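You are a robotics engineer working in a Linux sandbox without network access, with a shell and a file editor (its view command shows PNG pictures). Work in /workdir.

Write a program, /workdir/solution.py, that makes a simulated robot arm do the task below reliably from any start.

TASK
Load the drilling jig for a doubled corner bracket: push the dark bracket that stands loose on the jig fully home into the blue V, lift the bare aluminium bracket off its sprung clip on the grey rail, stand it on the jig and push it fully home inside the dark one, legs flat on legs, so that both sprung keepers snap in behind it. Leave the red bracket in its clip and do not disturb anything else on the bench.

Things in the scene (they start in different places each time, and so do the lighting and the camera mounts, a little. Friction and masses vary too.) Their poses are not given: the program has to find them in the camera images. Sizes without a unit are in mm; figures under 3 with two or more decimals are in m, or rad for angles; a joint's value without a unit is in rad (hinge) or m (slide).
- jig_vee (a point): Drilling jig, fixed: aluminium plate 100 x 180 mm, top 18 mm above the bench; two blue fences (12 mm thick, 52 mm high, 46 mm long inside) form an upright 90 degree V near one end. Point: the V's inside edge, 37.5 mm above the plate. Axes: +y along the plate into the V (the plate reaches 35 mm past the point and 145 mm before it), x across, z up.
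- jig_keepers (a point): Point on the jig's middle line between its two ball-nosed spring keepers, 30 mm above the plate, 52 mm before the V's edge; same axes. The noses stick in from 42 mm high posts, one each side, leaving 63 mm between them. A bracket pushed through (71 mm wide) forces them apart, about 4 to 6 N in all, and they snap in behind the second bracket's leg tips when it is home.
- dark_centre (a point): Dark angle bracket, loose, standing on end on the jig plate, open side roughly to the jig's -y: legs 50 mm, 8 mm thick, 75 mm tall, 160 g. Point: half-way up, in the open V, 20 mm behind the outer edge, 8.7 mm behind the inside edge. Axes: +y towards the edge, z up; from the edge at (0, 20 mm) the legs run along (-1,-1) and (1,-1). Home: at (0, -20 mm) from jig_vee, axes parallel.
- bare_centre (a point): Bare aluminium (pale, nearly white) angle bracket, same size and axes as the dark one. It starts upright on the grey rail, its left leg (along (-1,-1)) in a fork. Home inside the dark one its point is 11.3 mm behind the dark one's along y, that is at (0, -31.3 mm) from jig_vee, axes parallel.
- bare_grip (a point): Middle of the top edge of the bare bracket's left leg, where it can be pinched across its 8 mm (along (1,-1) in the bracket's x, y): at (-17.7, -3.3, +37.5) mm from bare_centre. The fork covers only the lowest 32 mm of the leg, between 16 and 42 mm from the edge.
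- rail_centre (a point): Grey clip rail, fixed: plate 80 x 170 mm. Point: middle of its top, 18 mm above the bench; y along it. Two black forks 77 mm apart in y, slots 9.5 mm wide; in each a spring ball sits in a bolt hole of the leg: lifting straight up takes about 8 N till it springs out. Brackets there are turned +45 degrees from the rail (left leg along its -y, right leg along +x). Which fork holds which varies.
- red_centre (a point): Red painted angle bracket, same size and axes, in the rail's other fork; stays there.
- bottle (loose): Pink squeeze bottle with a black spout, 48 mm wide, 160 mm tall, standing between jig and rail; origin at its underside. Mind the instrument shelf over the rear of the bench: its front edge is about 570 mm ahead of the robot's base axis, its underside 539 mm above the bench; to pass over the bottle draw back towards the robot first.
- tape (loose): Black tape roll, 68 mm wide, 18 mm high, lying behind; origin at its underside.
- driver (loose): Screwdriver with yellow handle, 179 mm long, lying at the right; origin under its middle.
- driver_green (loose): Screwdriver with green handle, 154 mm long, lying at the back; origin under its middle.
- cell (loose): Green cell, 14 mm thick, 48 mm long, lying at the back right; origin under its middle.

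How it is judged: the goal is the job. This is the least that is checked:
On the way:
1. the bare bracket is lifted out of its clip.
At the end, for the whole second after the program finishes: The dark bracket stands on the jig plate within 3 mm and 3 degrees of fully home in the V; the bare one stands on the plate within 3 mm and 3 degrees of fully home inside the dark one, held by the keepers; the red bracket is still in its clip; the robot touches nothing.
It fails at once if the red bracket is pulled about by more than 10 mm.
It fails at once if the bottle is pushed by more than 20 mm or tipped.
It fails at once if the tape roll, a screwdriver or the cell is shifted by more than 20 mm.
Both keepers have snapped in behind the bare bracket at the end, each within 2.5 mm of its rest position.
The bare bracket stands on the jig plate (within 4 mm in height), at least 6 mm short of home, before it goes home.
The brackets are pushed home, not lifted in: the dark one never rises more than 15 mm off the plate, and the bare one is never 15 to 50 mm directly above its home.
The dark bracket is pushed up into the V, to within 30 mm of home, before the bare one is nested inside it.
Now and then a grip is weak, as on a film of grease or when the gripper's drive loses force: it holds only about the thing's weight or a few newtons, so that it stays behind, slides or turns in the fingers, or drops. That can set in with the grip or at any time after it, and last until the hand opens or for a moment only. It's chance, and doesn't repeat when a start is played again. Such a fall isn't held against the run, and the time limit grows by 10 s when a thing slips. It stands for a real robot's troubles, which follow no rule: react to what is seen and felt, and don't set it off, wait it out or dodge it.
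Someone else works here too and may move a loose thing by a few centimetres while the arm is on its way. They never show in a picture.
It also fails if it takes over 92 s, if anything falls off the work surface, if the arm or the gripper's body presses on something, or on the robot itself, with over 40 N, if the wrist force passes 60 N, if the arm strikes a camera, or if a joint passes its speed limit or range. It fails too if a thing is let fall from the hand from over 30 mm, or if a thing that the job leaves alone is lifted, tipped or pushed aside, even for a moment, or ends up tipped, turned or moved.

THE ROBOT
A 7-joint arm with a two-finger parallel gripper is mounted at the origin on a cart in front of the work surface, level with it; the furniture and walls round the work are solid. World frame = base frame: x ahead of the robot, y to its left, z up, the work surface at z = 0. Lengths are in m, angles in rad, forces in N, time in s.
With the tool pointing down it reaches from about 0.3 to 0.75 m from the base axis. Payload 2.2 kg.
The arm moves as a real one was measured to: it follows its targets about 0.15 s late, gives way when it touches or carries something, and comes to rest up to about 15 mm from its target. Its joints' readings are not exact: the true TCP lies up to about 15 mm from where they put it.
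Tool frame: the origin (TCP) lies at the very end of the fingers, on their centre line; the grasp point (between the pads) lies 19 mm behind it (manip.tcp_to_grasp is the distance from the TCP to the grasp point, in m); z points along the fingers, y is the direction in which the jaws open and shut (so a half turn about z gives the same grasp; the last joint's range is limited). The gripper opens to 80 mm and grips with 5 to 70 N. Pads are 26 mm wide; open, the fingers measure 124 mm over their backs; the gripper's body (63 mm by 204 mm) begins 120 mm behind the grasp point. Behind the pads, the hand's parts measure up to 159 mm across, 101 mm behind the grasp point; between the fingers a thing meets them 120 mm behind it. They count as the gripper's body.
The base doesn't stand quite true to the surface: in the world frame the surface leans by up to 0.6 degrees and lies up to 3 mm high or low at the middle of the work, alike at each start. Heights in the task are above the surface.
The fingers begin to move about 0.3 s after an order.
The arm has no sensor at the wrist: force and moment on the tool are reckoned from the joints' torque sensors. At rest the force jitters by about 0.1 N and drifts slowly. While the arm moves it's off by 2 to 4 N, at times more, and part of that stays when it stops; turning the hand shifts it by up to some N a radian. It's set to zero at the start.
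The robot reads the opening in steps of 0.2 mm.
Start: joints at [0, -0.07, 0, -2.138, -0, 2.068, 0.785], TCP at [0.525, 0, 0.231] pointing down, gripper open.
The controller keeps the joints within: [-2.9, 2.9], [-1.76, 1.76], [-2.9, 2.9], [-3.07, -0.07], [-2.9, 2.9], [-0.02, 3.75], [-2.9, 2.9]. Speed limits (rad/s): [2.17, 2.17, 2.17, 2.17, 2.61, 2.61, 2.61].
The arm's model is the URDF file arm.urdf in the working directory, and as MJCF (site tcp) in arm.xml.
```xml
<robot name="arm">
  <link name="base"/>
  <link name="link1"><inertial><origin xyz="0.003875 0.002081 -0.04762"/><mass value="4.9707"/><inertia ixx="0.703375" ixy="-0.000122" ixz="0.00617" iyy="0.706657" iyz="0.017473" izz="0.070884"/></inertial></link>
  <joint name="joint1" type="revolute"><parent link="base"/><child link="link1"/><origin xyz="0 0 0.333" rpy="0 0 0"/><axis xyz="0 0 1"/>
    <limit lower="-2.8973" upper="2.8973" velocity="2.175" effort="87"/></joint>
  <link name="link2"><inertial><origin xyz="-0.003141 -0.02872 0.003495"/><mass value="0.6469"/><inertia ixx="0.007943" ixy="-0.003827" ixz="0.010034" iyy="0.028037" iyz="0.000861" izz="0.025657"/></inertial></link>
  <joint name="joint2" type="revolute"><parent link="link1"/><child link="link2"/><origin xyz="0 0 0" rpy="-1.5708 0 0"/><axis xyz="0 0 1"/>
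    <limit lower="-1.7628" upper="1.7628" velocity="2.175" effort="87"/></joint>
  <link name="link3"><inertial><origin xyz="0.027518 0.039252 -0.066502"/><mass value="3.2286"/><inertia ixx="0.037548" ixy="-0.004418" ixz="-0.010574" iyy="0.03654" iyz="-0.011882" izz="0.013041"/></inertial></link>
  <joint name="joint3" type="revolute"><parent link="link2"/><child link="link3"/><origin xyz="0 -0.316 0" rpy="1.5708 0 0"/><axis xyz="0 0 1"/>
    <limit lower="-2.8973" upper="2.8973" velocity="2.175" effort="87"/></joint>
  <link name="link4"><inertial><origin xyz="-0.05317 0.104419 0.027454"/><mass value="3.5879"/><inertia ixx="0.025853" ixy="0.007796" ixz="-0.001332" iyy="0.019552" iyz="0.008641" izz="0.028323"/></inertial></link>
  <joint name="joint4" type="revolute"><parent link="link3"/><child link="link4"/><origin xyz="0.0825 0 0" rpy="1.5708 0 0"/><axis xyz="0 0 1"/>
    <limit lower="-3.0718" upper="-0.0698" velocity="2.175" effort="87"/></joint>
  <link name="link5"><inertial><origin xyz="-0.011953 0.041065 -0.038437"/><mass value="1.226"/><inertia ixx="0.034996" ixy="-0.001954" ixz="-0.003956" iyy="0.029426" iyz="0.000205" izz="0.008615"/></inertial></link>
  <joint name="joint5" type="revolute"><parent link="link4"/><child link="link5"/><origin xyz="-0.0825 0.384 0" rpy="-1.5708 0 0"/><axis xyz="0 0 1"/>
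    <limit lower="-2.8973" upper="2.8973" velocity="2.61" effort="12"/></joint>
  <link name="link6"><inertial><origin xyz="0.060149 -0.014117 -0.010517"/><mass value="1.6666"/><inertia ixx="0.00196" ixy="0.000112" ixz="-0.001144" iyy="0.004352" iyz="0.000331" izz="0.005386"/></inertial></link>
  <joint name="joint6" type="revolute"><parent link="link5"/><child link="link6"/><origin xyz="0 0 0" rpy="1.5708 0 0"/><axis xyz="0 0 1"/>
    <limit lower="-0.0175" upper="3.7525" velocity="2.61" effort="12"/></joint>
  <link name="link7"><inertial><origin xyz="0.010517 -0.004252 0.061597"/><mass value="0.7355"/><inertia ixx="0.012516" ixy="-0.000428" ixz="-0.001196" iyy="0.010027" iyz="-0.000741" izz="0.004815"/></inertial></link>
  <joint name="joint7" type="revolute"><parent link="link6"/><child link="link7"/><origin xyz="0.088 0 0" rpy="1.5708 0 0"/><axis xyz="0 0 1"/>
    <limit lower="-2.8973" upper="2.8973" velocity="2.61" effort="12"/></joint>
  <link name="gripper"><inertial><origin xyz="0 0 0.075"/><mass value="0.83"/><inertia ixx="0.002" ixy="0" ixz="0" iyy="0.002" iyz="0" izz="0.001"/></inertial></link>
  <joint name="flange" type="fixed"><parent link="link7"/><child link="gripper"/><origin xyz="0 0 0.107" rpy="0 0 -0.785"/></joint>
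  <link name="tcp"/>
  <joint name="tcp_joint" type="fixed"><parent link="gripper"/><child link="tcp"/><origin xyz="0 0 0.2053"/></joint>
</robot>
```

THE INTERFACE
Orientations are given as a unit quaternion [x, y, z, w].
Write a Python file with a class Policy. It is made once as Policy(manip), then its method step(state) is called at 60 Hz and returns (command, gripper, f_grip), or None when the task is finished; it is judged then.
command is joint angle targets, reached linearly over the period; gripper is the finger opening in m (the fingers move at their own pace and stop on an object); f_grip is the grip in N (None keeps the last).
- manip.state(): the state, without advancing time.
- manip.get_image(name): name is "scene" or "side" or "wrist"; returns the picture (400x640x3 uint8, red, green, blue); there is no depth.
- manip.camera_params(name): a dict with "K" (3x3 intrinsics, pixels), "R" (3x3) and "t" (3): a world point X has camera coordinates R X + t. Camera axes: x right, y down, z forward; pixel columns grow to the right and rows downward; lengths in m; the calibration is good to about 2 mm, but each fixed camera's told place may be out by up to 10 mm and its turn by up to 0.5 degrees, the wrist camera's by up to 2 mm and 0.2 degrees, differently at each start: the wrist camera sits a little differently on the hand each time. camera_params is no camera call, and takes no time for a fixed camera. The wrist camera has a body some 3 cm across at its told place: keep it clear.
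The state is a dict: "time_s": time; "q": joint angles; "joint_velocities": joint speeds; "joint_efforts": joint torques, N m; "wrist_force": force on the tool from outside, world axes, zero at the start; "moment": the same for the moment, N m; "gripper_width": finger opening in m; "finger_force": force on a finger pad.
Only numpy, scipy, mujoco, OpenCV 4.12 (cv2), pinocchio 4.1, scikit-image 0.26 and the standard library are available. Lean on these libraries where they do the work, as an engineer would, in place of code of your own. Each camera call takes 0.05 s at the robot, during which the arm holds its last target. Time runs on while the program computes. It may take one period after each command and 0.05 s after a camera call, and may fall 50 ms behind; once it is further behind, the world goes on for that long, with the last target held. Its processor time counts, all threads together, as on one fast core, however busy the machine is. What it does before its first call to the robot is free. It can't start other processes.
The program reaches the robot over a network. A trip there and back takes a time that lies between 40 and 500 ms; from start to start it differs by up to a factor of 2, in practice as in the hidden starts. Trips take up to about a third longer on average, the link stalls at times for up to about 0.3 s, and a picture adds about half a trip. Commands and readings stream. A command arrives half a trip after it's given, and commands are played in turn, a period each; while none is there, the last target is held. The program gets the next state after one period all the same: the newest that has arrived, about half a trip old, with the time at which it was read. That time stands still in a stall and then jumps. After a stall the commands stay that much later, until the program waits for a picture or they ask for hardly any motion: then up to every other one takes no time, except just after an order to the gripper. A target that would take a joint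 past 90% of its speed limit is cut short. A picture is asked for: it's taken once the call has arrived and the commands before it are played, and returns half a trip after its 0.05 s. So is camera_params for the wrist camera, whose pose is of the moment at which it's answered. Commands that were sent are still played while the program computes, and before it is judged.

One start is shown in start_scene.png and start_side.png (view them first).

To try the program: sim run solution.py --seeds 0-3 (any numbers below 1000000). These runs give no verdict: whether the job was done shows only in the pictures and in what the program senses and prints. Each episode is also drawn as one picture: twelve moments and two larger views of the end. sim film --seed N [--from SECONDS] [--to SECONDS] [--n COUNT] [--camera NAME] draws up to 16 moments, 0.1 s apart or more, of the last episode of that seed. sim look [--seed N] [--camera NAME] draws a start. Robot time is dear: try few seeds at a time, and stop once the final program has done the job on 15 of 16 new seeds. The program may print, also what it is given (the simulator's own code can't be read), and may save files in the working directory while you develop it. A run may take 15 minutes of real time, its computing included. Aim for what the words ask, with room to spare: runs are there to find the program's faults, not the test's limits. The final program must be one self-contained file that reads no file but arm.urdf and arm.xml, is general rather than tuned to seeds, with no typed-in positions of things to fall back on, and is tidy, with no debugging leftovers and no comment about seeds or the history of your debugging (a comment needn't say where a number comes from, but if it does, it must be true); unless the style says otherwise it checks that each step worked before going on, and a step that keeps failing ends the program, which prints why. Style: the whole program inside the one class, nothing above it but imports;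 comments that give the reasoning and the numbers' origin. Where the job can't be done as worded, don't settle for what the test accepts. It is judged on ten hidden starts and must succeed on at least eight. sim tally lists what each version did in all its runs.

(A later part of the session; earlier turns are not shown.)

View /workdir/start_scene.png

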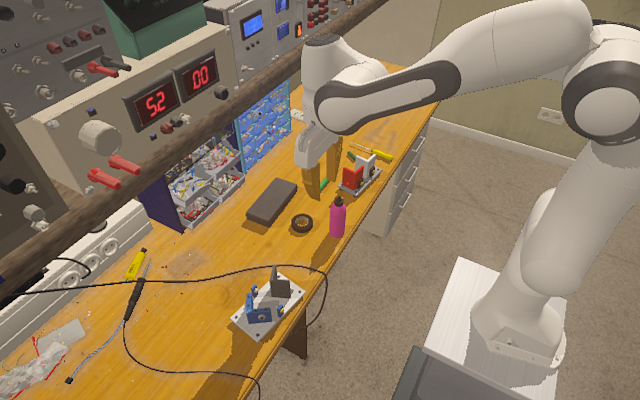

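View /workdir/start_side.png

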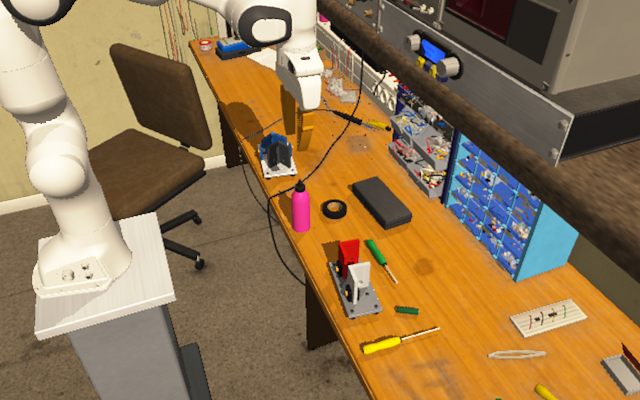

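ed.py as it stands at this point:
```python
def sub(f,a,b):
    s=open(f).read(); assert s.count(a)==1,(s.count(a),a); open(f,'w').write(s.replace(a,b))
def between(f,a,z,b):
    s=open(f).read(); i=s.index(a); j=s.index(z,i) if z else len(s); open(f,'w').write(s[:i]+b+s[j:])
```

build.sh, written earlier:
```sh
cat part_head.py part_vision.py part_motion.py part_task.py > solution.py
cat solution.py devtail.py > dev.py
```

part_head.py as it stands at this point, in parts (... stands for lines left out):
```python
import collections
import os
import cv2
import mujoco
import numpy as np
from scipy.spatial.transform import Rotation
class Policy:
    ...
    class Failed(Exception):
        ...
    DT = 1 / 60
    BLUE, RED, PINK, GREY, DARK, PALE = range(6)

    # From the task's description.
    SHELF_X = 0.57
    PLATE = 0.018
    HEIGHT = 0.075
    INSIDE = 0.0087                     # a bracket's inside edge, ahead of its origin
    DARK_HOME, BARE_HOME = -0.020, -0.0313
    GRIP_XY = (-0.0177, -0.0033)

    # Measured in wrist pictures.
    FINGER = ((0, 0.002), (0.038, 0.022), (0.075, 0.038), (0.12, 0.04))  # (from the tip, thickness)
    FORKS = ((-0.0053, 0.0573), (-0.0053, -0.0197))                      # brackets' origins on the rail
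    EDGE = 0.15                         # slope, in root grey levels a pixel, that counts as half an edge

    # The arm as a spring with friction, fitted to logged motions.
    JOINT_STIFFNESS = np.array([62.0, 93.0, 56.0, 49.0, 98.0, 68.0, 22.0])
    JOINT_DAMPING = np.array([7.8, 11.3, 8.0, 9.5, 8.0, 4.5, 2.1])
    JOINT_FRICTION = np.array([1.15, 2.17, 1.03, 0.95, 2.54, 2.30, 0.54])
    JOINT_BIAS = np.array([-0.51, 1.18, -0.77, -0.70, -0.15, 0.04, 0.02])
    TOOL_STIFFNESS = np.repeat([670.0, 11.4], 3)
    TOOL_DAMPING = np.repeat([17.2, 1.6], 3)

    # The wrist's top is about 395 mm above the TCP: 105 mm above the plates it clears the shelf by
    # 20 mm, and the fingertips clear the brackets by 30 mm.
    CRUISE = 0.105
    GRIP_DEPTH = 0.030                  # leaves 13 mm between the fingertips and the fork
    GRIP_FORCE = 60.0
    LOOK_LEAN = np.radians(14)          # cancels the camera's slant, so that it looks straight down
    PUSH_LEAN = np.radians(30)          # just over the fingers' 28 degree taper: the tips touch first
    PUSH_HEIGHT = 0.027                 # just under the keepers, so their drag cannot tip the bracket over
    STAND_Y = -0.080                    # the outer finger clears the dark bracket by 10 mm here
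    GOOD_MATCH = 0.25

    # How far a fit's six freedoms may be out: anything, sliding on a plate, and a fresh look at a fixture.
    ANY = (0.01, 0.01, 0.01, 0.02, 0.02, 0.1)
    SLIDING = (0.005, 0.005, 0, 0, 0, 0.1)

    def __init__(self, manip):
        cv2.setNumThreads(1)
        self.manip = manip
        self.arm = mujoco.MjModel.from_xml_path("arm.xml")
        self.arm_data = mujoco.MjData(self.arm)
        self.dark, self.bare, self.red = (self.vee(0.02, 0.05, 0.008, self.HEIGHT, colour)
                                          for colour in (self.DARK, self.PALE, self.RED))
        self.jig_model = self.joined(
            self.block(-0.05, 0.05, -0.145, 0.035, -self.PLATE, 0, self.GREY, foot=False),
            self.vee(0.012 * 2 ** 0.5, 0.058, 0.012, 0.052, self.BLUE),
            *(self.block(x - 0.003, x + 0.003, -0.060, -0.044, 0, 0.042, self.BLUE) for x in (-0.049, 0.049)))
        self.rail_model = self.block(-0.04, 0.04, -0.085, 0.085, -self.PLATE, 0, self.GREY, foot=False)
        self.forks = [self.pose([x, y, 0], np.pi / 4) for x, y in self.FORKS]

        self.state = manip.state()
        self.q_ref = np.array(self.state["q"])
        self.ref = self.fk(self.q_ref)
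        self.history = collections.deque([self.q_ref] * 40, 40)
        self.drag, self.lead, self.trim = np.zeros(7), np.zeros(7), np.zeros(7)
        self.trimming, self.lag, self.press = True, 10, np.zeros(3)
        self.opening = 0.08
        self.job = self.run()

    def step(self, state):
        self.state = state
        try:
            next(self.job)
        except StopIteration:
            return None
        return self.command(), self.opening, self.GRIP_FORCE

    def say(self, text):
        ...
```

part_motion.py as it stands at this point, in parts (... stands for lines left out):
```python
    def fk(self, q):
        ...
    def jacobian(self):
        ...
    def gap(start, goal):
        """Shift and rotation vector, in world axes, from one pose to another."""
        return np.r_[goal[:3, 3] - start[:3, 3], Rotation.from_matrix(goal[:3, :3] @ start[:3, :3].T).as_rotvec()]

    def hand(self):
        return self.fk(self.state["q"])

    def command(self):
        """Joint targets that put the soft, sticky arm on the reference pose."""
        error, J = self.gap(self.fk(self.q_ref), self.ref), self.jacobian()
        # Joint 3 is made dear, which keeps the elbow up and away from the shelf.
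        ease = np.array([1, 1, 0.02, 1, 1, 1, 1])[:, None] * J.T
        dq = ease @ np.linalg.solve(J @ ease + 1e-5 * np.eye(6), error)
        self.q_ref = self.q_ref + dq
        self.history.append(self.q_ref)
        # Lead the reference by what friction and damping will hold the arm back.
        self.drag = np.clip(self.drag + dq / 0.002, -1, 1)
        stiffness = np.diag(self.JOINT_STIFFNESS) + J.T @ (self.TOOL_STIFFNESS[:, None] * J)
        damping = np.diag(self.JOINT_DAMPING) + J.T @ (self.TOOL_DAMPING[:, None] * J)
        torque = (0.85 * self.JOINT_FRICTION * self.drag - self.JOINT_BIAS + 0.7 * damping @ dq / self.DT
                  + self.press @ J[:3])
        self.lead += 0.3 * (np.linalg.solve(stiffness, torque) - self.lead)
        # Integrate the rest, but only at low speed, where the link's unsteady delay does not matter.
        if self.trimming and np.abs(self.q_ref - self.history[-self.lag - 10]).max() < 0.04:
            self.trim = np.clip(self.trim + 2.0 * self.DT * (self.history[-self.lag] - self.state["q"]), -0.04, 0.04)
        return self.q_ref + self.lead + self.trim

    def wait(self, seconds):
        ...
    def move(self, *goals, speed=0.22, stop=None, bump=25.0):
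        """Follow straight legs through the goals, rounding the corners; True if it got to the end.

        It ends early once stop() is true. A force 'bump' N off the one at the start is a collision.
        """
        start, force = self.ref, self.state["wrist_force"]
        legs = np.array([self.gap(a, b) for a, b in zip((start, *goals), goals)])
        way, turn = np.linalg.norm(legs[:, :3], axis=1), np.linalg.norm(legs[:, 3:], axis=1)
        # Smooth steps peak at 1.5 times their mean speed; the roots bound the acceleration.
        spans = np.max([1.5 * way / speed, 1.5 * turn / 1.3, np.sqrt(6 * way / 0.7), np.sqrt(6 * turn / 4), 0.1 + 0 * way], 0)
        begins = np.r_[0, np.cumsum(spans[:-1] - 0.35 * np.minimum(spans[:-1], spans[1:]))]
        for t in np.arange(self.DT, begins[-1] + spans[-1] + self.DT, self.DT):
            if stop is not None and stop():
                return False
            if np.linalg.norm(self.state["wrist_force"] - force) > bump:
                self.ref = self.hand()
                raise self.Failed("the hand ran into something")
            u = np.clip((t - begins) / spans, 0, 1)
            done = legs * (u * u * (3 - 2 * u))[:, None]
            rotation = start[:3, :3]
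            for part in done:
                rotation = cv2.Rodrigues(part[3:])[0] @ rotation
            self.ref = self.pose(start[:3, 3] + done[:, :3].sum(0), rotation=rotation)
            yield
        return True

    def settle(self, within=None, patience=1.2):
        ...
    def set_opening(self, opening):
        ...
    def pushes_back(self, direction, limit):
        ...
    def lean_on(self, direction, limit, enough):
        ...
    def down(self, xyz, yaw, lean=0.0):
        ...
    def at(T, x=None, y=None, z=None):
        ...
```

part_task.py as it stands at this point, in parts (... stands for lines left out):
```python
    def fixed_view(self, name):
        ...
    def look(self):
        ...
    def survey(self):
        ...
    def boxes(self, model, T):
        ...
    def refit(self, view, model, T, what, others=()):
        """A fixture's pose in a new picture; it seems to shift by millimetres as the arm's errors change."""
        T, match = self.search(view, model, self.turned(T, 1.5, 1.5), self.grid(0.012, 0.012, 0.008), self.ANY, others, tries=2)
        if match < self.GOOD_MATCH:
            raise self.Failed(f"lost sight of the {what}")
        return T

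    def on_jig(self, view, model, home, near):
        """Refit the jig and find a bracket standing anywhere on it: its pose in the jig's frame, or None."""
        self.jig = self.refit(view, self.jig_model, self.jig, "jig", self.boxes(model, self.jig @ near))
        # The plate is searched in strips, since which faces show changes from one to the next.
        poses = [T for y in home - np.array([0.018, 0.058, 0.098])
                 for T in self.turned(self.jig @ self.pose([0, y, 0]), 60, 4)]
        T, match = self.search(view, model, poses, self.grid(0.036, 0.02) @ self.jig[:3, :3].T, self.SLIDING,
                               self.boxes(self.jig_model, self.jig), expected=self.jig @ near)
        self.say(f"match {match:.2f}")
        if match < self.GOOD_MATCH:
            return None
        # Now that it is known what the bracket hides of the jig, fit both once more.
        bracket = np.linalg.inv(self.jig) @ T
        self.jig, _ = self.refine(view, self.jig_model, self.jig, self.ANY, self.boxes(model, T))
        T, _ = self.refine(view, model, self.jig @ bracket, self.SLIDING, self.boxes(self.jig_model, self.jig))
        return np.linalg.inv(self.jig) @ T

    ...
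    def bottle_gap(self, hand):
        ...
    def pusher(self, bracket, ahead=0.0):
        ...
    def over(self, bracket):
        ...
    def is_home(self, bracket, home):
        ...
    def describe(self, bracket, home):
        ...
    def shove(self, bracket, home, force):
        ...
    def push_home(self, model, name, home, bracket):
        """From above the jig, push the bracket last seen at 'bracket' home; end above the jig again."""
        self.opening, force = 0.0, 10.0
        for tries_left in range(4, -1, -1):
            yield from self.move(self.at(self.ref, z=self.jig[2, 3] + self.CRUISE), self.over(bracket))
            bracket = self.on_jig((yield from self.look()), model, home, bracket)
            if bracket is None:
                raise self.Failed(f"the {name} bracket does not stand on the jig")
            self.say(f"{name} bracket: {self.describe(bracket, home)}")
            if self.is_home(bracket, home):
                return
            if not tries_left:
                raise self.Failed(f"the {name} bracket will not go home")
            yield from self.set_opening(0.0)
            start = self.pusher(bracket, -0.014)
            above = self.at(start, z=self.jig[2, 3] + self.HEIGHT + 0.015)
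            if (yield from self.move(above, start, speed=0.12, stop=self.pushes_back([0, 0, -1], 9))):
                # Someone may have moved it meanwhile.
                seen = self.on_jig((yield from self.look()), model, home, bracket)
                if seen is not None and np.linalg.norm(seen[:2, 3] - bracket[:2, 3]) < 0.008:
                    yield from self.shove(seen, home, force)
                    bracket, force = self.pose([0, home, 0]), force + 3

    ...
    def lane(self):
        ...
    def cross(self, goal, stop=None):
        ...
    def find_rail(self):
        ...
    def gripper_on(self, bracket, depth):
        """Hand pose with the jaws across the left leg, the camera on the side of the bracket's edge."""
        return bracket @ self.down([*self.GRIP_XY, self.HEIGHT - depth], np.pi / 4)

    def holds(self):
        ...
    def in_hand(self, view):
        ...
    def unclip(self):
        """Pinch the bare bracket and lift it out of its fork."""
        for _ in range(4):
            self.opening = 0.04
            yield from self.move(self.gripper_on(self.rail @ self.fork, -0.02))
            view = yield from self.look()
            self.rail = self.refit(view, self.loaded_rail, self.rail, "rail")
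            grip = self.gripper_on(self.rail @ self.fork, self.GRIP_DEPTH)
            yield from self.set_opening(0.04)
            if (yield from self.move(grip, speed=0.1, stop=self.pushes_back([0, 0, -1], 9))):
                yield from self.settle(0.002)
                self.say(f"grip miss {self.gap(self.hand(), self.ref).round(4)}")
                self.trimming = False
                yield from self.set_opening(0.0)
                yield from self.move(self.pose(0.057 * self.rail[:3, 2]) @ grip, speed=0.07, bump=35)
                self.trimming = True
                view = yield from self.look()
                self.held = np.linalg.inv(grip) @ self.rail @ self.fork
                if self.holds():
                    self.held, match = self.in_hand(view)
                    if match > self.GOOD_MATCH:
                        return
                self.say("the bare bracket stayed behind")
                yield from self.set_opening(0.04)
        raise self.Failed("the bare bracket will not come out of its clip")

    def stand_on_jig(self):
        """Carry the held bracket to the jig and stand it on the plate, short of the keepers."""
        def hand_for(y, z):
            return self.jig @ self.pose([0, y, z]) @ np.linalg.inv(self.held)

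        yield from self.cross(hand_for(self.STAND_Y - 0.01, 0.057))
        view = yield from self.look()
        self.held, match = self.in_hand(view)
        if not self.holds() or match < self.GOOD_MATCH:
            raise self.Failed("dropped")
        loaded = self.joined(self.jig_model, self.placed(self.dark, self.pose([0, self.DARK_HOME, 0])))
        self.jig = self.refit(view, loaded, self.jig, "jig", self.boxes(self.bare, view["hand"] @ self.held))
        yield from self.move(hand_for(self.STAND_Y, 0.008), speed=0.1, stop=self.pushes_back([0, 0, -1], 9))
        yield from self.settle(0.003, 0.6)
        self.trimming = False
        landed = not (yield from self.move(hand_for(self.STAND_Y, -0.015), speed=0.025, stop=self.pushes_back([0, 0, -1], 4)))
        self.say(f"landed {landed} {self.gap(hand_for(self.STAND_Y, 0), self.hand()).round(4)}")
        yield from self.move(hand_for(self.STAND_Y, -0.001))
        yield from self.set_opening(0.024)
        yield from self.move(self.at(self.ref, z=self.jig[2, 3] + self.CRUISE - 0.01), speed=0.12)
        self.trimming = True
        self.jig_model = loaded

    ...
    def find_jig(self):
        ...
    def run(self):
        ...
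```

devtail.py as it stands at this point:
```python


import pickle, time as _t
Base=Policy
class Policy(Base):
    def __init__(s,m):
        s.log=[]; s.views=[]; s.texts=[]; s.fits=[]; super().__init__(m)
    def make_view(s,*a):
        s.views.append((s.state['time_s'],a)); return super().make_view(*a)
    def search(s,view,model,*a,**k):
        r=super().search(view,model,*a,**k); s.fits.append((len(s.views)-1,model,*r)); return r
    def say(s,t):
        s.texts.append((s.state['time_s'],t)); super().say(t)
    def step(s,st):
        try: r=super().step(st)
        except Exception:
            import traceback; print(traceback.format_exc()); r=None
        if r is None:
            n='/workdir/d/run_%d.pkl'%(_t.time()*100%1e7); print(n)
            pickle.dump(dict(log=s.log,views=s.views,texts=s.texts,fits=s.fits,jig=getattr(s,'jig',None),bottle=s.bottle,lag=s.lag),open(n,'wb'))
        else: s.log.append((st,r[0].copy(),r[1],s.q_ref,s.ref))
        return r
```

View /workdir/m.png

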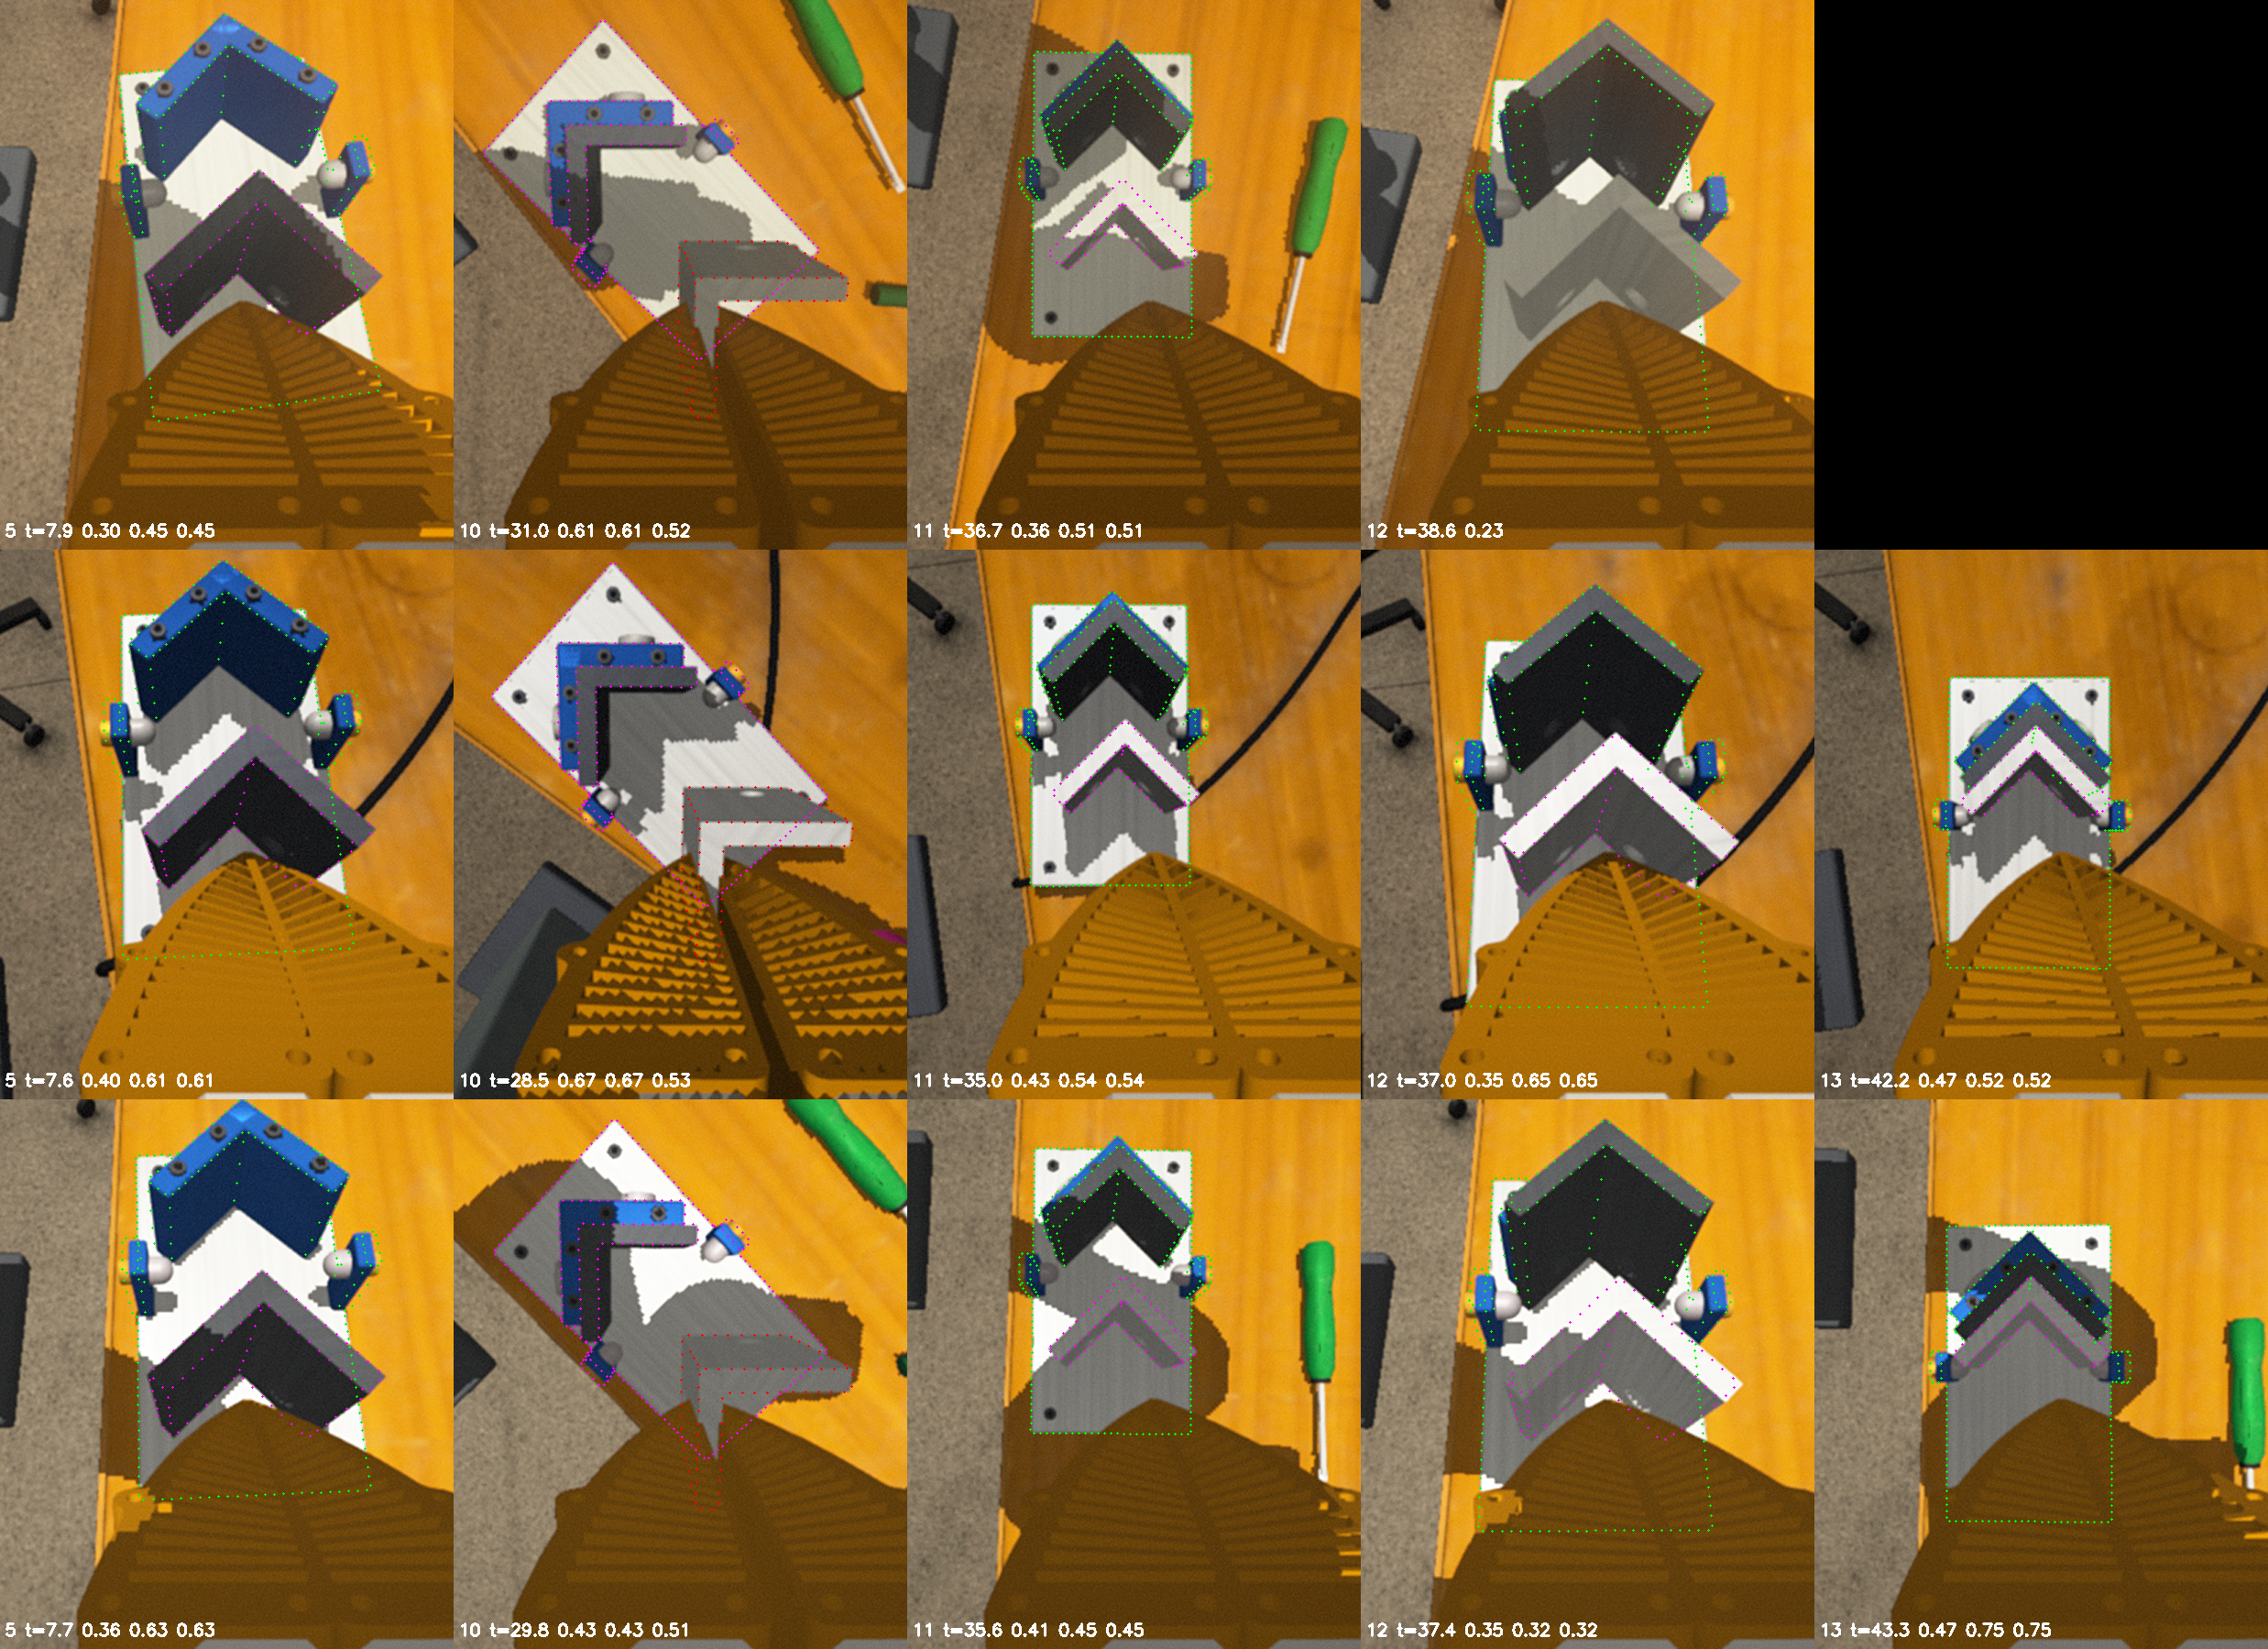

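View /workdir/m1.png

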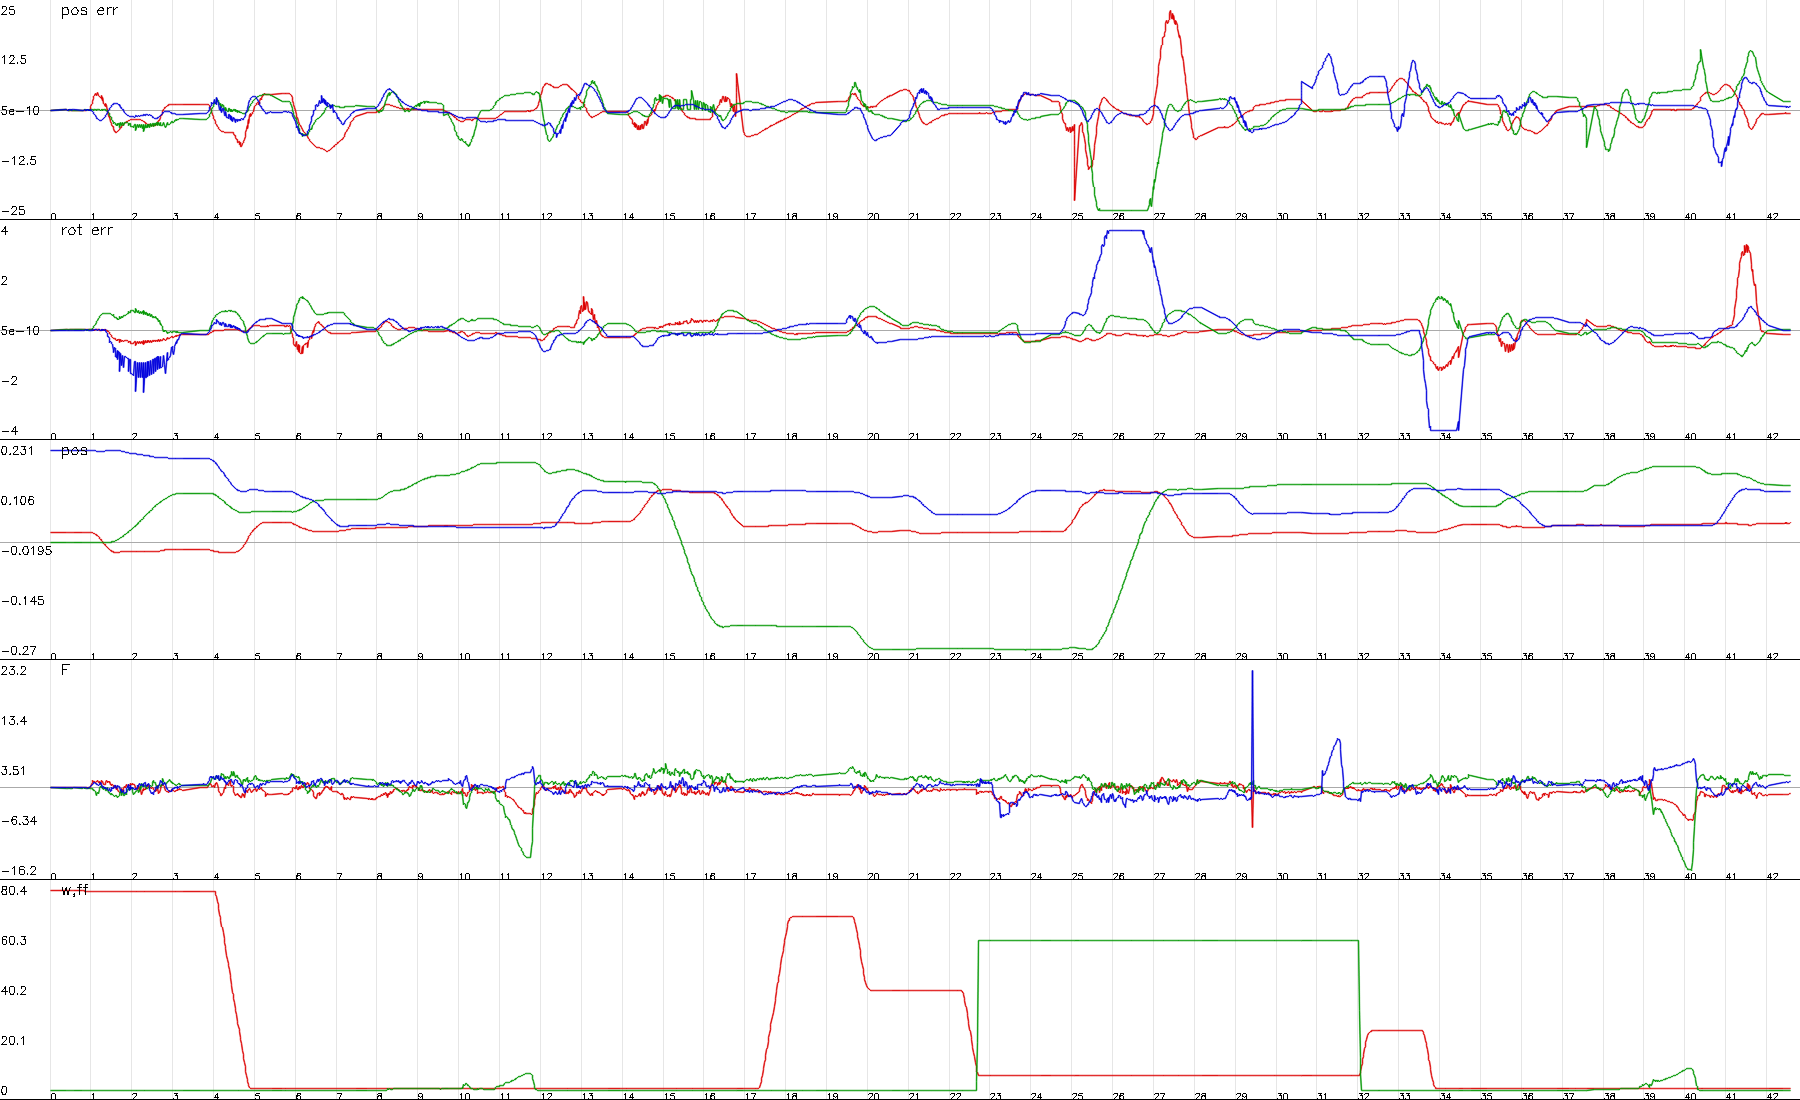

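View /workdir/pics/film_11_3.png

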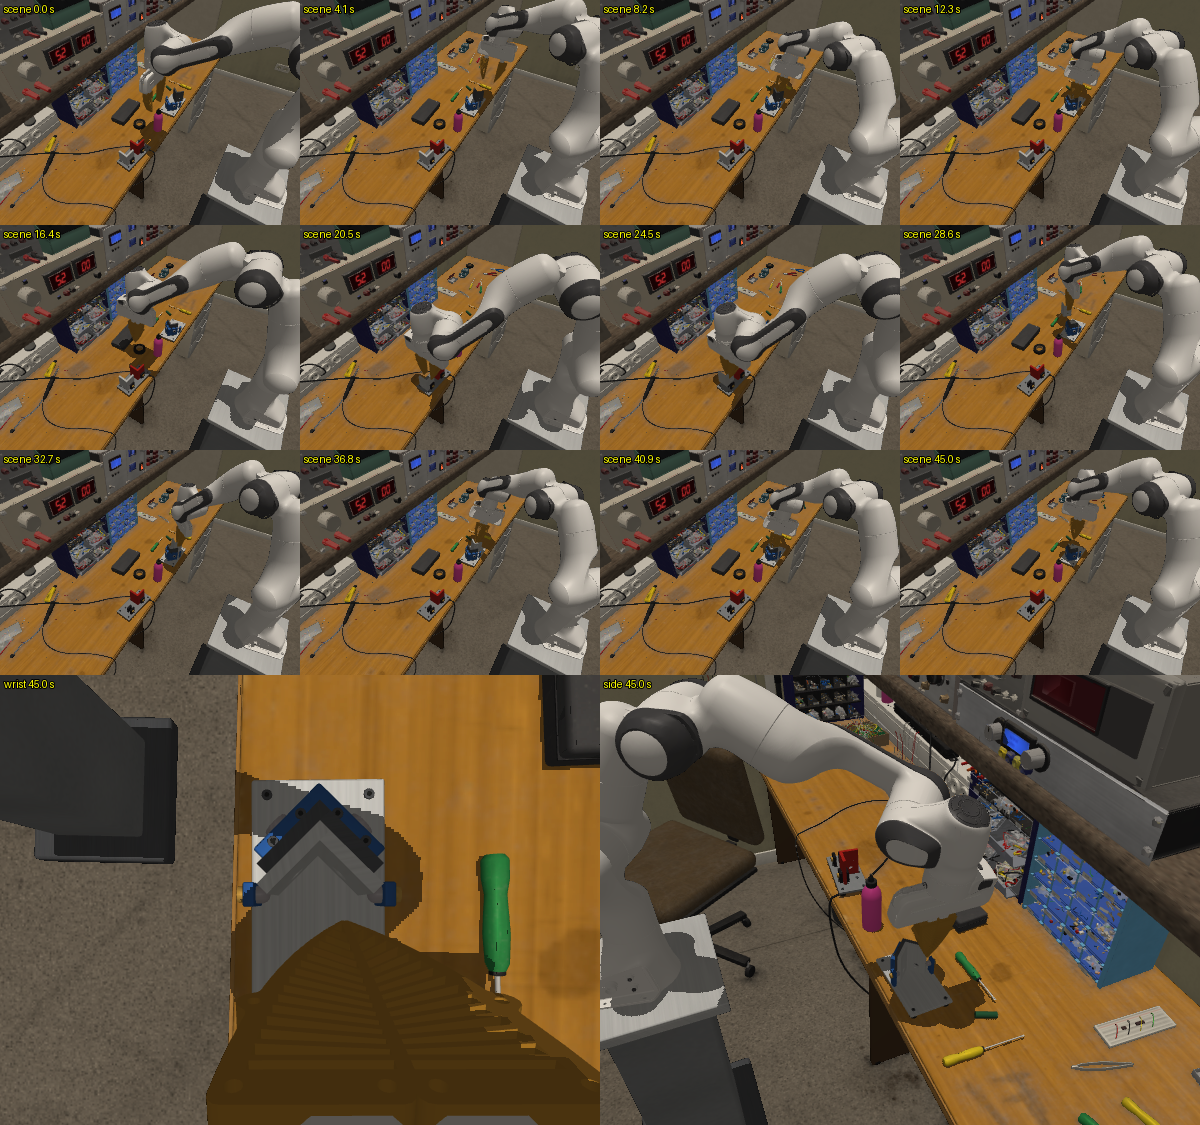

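```bash
cd /workdir; python - <<'E'
from ed import *
sub('part_head.py','''    GRIP_XY = (-0.0177, -0.0033)
''','')
sub('part_head.py','''    GRIP_DEPTH = 0.030                  # leaves 13 mm between the fingertips and the fork
''','''    GRIP_DEPTH = 0.033                  # leaves 10 mm between the fingertips and the fork
    GRIP_ALONG = 0.026                  # near the centre of mass, yet the pad misses the other leg by 5 mm
''')
sub('part_head.py','''    GOOD_MATCH = 0.25
''','''    GOOD_MATCH = 0.25                   # true fits score 0.3 to 0.9, less when much is hidden or in shadow
    FAIR_MATCH = 0.12                   # enough for a fixture that is only sought within 12 mm
''')
sub('part_head.py','''        self.opening = 0.08
''','''        self.forces = collections.deque([self.state["wrist_force"]], 3)
        self.opening = 0.08
''')
sub('part_head.py','''        self.state = state
''','''        self.state = state
        self.forces.append(state["wrist_force"])
''')
s=open('part_motion.py').read().replace('self.state["wrist_force"]','self.force()');open('part_motion.py','w').write(s)
sub('part_motion.py','    def command','''    def force(self):
        """The force on the hand, without single spikes."""
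        return np.median(self.forces, 0)

    def command''')
sub('part_task.py','''        if match < self.GOOD_MATCH:
            raise self.Failed(f"lost sight''','''        if match < self.FAIR_MATCH:
            raise self.Failed(f"lost sight''')
sub('part_task.py','''        return bracket @ self.down([*self.GRIP_XY, self.HEIGHT - depth], np.pi / 4)''','''        edge = self.pose([0, 0.02, self.HEIGHT], np.pi / 4)
        return bracket @ edge @ self.down([-self.GRIP_ALONG, -0.004, -depth], 0)''')
sub('part_task.py','''        self.held, match = self.in_hand(view)
        if not self.holds() or match < self.GOOD_MATCH:
''','''        self.held, match = self.in_hand(view)
        if not self.holds() or match < self.FAIR_MATCH:
''')
between('part_task.py','        yield from self.move(hand_for(self.STAND_Y, 0.008)','        yield from self.set_opening(0.024)','''        for _ in range(3):
            # If it has swung in the fingers, land it on its lowest corner as it hangs, and right it about
            # that corner: righted in the air, a weakly held bracket would only swing further.
            upright = self.jig @ self.pose([0, self.STAND_Y, 0])
            swing = Rotation.from_matrix((np.linalg.inv(upright) @ self.hand() @ self.held)[:3, :3]).as_rotvec() * [1, 1, 0]
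            swing = self.twist(np.r_[0, 0, 0, swing])
            corner = self.pose(self.FOOT[self.apply(swing, self.FOOT)[:, 2].argmin()])
            hanging = upright @ corner @ swing @ np.linalg.inv(corner) @ np.linalg.inv(self.held)
            touches = self.pushes_back([0, 0, -1], 4.5)
            if self.ref[2, 3] > hanging[2, 3] + 0.015:
                yield from self.move(self.pose([0, 0, 0.013]) @ hanging, speed=0.08, stop=self.pushes_back([0, 0, -1], 8))
                yield from self.settle(0.003, 0.4)
            self.trimming = False
            if self.angle(swing) > np.radians(3):
                yield from self.move(hanging, speed=0.04, stop=touches)
                yield from self.move(hand_for(self.STAND_Y, 0.002), speed=0.05)
            yield from self.move(hand_for(self.STAND_Y, -0.012), speed=0.025, stop=touches)
            yield from self.move(self.at(self.ref, z=self.ref[2, 3] + 0.003))
            view = yield from self.look()
            self.held, match = self.in_hand(view)
            stands = np.linalg.inv(self.jig) @ view["hand"] @ self.held
            self.say(f"landed {self.gap(np.eye(4), stands).round(4)}")
            if not self.holds() or match < self.FAIR_MATCH or stands[2, 2] > np.cos(np.radians(5)) and stands[2, 3] < 0.006:
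                break
''')
sub('part_head.py','    DARK_HOME,','    FOOT = np.array([[0, 20, 0], [-35.4, -15.4, 0], [-29.7, -21, 0], [29.7, -21, 0], [35.4, -15.4, 0]]) / 1000\n    DARK_HOME,')
sub('part_task.py','''self.pose(0.057 * self.rail[:3, 2])''','''self.pose(0.055 * self.rail[:3, 2])''')
sub('part_task.py','''(grip, speed=0.1,''','''(grip, speed=0.07,''')
sub('part_task.py','''(above, start, speed=0.12,''','''(above, start, speed=0.09,''')
E
sh build.sh; sed -i 's/    def say(s,t):/    def say(s,t):\n        if t.startswith(("match","rail")): s.texts.append((s.state["time_s"],t)); return/' devtail.py; sh build.sh; sim run dev.py --seeds 5-12
```

```text
seed 5: ran (54.33 s, 1.86 s of it while the program computed)
  peaks (forces smoothed over 0.04 s; joint_speed as a share of its limit): {'wrist_N': 13.18, 'joint_speed': 0.75}
  printed:
      6.2 s  dark bracket: +4.9 mm across, 72.6 mm short of home, turned -2.7 degrees
     12.3 s  pushed to [-0.0005  0.0005 -0.0012 -0.0061 -0.0008 -0.0015] press [ 1.3 16.3 -0.5]
     14.6 s  dark bracket: -0.0 mm across, -0.4 mm short of home, turned +0.1 degrees
     24.0 s  grip miss [-0.001  -0.0006  0.     -0.0052  0.0044 -0.0006]
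     26.4 s  in hand 0.64 [-0.0002  0.001  -0.0025  0.0062 -0.0009  0.0024] 0.00595 60.0
     31.2 s  in hand 0.60 [ 0.0005  0.0008 -0.0027  0.0072 -0.0069  0.0037] 0.00595 60.0
     34.4 s  in hand 0.66 [ 0.0006  0.001  -0.0014  0.0053 -0.0042  0.0029] 0.00595 60.0
     34.4 s  landed [-0.0027 -0.0866  0.0009 -0.0032  0.0025 -0.0157]
     38.0 s  bare bracket: -6.9 mm across, 62.2 mm short of home, turned +0.3 degrees
     43.7 s  bare bracket: -1.1 mm across, 56.4 mm short of home, turned +0.0 degrees
     49.9 s  pushed to [-0.0006 -0.0029 -0.0003 -0.0071  0.0051 -0.0062] press [ 1.1 13.9 -0.5]
     52.6 s  bare bracket: +0.0 mm across, -0.0 mm short of home, turned +0.0 degrees
     52.6 s  done: both brackets are home
    /workdir/d/run_2568633.pkl
seed 6: ran (46.98 s, 1.45 s of it while the program computed)
  peaks (forces smoothed over 0.04 s; joint_speed as a share of its limit): {'wrist_N': 15.48, 'joint_speed': 0.66}
  printed:
      6.1 s  dark bracket: -4.1 mm across, 85.9 mm short of home, turned -19.6 degrees
     12.2 s  pushed to [-0.003  -0.0003 -0.0026 -0.0018  0.0074  0.0037] press [ 0.2 12.  -0.1]
     14.9 s  dark bracket: +0.0 mm across, -0.4 mm short of home, turned +0.2 degrees
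     23.9 s  grip miss [-0.0013  0.002   0.0021  0.0022 -0.0015 -0.0009]
     26.5 s  in hand 0.65 [-0.0004 -0.0044 -0.0028 -0.01    0.0002  0.0012] 0.005712 60.0
     30.8 s  in hand 0.66 [-0.0033 -0.0027 -0.0032 -0.0053  0.0065  0.0019] 0.005712 60.0
     33.9 s  in hand 0.55 [-0.0032 -0.0023 -0.0012 -0.0044  0.0057  0.001 ] 0.005712 60.0
     33.9 s  landed [ 0.0016 -0.0811  0.0006 -0.0032  0.0002 -0.0048]
     37.3 s  bare bracket: +3.3 mm across, 51.1 mm short of home, turned -0.0 degrees
     42.7 s  pushed to [-0.0004  0.0051 -0.0003 -0.0057 -0.0065  0.0033] press [ 0.8 18.6 -0.2]
     45.3 s  bare bracket: -0.0 mm across, 0.1 mm short of home, turned -0.2 degrees
     45.3 s  done: both brackets are home
    /workdir/d/run_2568301.pkl
seed 7: ran (48.59 s, 1.22 s of it while the program computed)
  peaks (forces smoothed over 0.04 s; joint_speed as a share of its limit): {'wrist_N': 15.59, 'joint_speed': 0.74}
  printed:
      6.0 s  dark bracket: -0.5 mm across, 80.3 mm short of home, turned -9.9 degrees
     12.4 s  pushed to [ 0.0012  0.0038 -0.0031 -0.0088 -0.0023  0.0075] press [ 1.9 19.6 -0.5]
     15.4 s  dark bracket: +0.0 mm across, -0.6 mm short of home, turned +0.2 degrees
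     24.4 s  grip miss [-0.0004 -0.0003  0.0001 -0.0026  0.0032 -0.0017]
     26.8 s  in hand 0.67 [-0.0003  0.0074 -0.0064  0.2445  0.0269  0.0066] 0.005712 60.0
     31.2 s  in hand 0.66 [ 0.0072  0.0048 -0.0062  0.1554 -0.1887  0.003 ] 0.005712 60.0
     33.7 s  in hand 0.62 [ 0.0071  0.0049 -0.0059  0.1564 -0.1881  0.0041] 0.005712 60.0
     33.7 s  landed [ 0.003  -0.0801  0.0119  0.003  -0.0013  0.0006]
     34.7 s  in hand 0.60 [ 0.0072  0.0048 -0.0064  0.1564 -0.1883  0.0042] 0.005712 60.0
     34.7 s  landed [ 0.0014 -0.0792  0.011   0.004  -0.0014 -0.0003]
     35.6 s  in hand 0.58 [ 0.007   0.005  -0.0057  0.1571 -0.1883  0.0044] 0.005712 60.0
     35.6 s  landed [ 0.0019 -0.0793  0.0101  0.0039 -0.005  -0.0004]
     38.8 s  bare bracket: +12.9 mm across, 41.7 mm short of home, turned -2.1 degrees
     44.0 s  pushed to [ 0.0013  0.0034 -0.0006 -0.0067 -0.0019  0.0044] press [ 1.9 19.6 -0.5]
     46.9 s  bare bracket: -0.0 mm across, 0.0 mm short of home, turned -0.1 degrees
     46.9 s  done: both brackets are home
    /workdir/d/run_2568653.pkl
seed 8: ran (48.33 s, 1.27 s of it while the program computed)
  peaks (forces smoothed over 0.04 s; joint_speed as a share of its limit): {'wrist_N': 15.57, 'joint_speed': 0.55}
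  printed:
      5.9 s  dark bracket: -0.4 mm across, 81.5 mm short of home, turned -12.5 degrees
     12.4 s  pushed to [-0.0002  0.0051 -0.0023 -0.0061 -0.0076  0.0085] press [-1.8 19.6 -0.2]
     14.7 s  dark bracket: +0.0 mm across, -0.7 mm short of home, turned +0.1 degrees
     24.6 s  grip miss [-0.0016  0.0008  0.0012 -0.0001  0.0037 -0.0066]
     27.3 s  in hand 0.66 [ 0.0011  0.0046 -0.0074  0.2318 -0.0089  0.0066] 0.005712 60.0
     31.1 s  in hand 0.59 [ 0.0048  0.0045 -0.0067  0.1785 -0.1504  0.0021] 0.005712 60.0
     33.7 s  in hand 0.59 [ 0.0048  0.0046 -0.0068  0.1812 -0.1473  0.0032] 0.005712 60.0
     33.7 s  landed [ 0.0027 -0.0774  0.0109  0.0041  0.0052  0.0004]
     34.6 s  in hand 0.60 [ 0.0048  0.0046 -0.0068  0.1809 -0.1473  0.0035] 0.005712 60.0
     34.6 s  landed [ 0.0019 -0.0775  0.01    0.0053  0.0029 -0.0004]
     35.5 s  in hand 0.59 [ 0.0048  0.0046 -0.0065  0.181  -0.1475  0.0041] 0.005712 60.0
     35.5 s  landed [ 0.0022 -0.0773  0.0096  0.007  -0.0009 -0.001 ]
     38.6 s  bare bracket: +13.5 mm across, 37.5 mm short of home, turned -2.0 degrees
     44.5 s  pushed to [-0.0001  0.0043  0.0037 -0.0048 -0.012   0.0038] press [-1.7 18.6 -0.2]
     46.7 s  bare bracket: +0.0 mm across, 0.0 mm short of home, turned -0.0 degrees
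     46.7 s  done: both brackets are home
    /workdir/d/run_2568439.pkl
seed 9: ran (46.92 s, 1.36 s of it while the program computed)
  peaks (forces smoothed over 0.04 s; joint_speed as a share of its limit): {'wrist_N': 14.55, 'joint_speed': 0.74}
  printed:
      5.9 s  dark bracket: -0.5 mm across, 76.8 mm short of home, turned -19.8 degrees
     12.1 s  pushed to [-0.0003  0.0034 -0.0012  0.0024  0.0039  0.0078] press [-1.6 18.3 -0.4]
     15.2 s  dark bracket: +0.3 mm across, -0.4 mm short of home, turned -0.0 degrees
     24.3 s  grip miss [-0.0029 -0.001   0.0003 -0.0014  0.0053 -0.0053]
     26.7 s  in hand 0.61 [-0.0006 -0.0004 -0.0028 -0.0029 -0.0005  0.0006] 0.005712 60.0
     30.8 s  in hand 0.71 [-0.0007 -0.     -0.0034 -0.0001  0.001   0.002 ] 0.005712 60.0
     33.9 s  in hand 0.62 [-0.0007  0.     -0.0029 -0.      0.0013  0.0024] 0.005712 60.0
     33.9 s  landed [-0.0021 -0.083   0.0025 -0.002  -0.0026 -0.0175]
     37.4 s  bare bracket: -1.9 mm across, 53.7 mm short of home, turned -1.0 degrees
     42.8 s  pushed to [-0.0003  0.0037 -0.0003 -0.0064 -0.0019  0.0024] press [-1.6 17.9 -0.4]
     45.2 s  bare bracket: -0.0 mm across, 0.1 mm short of home, turned -0.0 degrees
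     45.2 s  done: both brackets are home
    /workdir/d/run_2571209.pkl
seed 10: ran (44.78 s, 1.3 s of it while the program computed)
  peaks (forces smoothed over 0.04 s; joint_speed as a share of its limit): {'wrist_N': 13.49, 'joint_speed': 0.66}
  printed:
      6.1 s  dark bracket: +4.4 mm across, 68.6 mm short of home, turned +3.1 degrees
     12.3 s  pushed to [ 0.002   0.0046  0.0019 -0.0083 -0.0135  0.0005] press [ 2.2 18.5 -0.2]
     14.7 s  dark bracket: -0.0 mm across, -0.7 mm short of home, turned +0.2 degrees
     22.7 s  grip miss [ 0.0001 -0.0011  0.0014  0.0022  0.0015 -0.0008]
     25.1 s  in hand 0.61 [ 0.0017 -0.0017 -0.0019 -0.008  -0.0008  0.0007] 0.005712 60.0
     29.4 s  in hand 0.64 [-0.0003 -0.0022 -0.0022 -0.002   0.003   0.0013] 0.005712 60.0
     32.5 s  in hand 0.64 [-0.0002 -0.0019 -0.0005 -0.0038  0.0055  0.0006] 0.005712 60.0
     32.5 s  landed [ 0.0017 -0.079   0.      0.0007  0.0027  0.0018]
     35.8 s  bare bracket: +3.4 mm across, 48.5 mm short of home, turned +0.1 degrees
     40.9 s  pushed to [ 0.0011  0.0041  0.0001 -0.0048 -0.0068  0.0011] press [ 2.  16.2 -0.2]
     43.1 s  bare bracket: -0.0 mm across, -0.1 mm short of home, turned +0.1 degrees
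     43.1 s  done: both brackets are home
    /workdir/d/run_2571032.pkl
seed 11: ran (43.89 s, 1.34 s of it while the program computed)
  peaks (forces smoothed over 0.04 s; joint_speed as a share of its limit): {'wrist_N': 17.1, 'joint_speed': 0.67}
  printed:
      5.7 s  dark bracket: +0.7 mm across, 79.4 mm short of home, turned +6.5 degrees
     11.7 s  pushed to [-0.0016  0.0046  0.003  -0.0012 -0.0051  0.0015] press [ 2.8 16.4 -0.2]
     14.0 s  dark bracket: +0.4 mm across, -0.3 mm short of home, turned +0.2 degrees
     21.9 s  grip miss [ 0.0009 -0.0014 -0.0007  0.0013  0.0025 -0.0007]
     24.3 s  in hand 0.64 [-0.0004 -0.0014 -0.0015 -0.0063  0.0025 -0.0001] 0.005712 60.0
     28.4 s  in hand 0.66 [-0.001  -0.0002 -0.0016  0.0019  0.0018  0.0002] 0.005712 60.0
     31.4 s  in hand 0.56 [-0.001   0.0001 -0.0003  0.0009  0.0048  0.    ] 0.005712 60.0
     31.4 s  landed [ 0.0021 -0.0813  0.0015 -0.0007 -0.0011 -0.0113]
     34.7 s  bare bracket: +4.0 mm across, 50.8 mm short of home, turned -0.7 degrees
     40.0 s  pushed to [-0.0014  0.0051 -0.0009 -0.0027 -0.0003  0.0034] press [ 3.3 19.4 -0.2]
     42.2 s  bare bracket: -0.1 mm across, 0.1 mm short of home, turned -0.0 degrees
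     42.2 s  done: both brackets are home
    /workdir/d/run_2571428.pkl
seed 12: ran (49.61 s, 1.37 s of it while the program computed)
  peaks (forces smoothed over 0.04 s; joint_speed as a share of its limit): {'wrist_N': 13.09, 'joint_speed': 0.79}
  printed:
      6.2 s  dark bracket: +3.3 mm across, 86.7 mm short of home, turned -16.0 degrees
     12.8 s  pushed to [ 0.0009  0.0039 -0.0043 -0.0045 -0.0007  0.007 ] press [ 2.2 19.5 -0.5]
     15.7 s  dark bracket: -0.4 mm across, -0.7 mm short of home, turned +0.0 degrees
     25.4 s  grip miss [-0.0021 -0.0014  0.0004 -0.0046  0.0078 -0.0015]
     27.8 s  in hand 0.61 [ 0.0006  0.0012 -0.0028  0.0055 -0.0007  0.0011] 0.005712 60.0
     33.5 s  in hand 0.71 [ 0.0013  0.0005 -0.0025  0.004  -0.0052  0.0023] 0.005712 60.0
     36.7 s  in hand 0.61 [ 0.0014  0.0008 -0.0012  0.0029 -0.0049  0.0022] 0.005712 60.0
     36.7 s  landed [-0.0006 -0.0815  0.0007 -0.0013  0.0009 -0.0134]
     40.2 s  bare bracket: -0.0 mm across, 51.7 mm short of home, turned -0.8 degrees
     45.5 s  pushed to [ 0.0013  0.0033 -0.0004 -0.0029 -0.0013  0.0025] press [ 2.  17.6 -0.4]
     47.9 s  bare bracket: -0.0 mm across, -0.0 mm short of home, turned +0.2 degrees
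     47.9 s  done: both brackets are home
    /workdir/d/run_2571571.pkl
seed 5 drawn, picture: /workdir/pics/film_19_5.png
seed 6 drawn, picture: /workdir/pics/film_19_6.png
seed 7 drawn, picture: /workdir/pics/film_19_7.png
seed 8 drawn, picture: /workdir/pics/film_19_8.png
seed 9 drawn, picture: /workdir/pics/film_19_9.png
seed 10 drawn, picture: /workdir/pics/film_19_10.png
seed 11 drawn, picture: /workdir/pics/film_19_11.png
seed 12 drawn, picture: /workdir/pics/film_19_12.png
8 run
```

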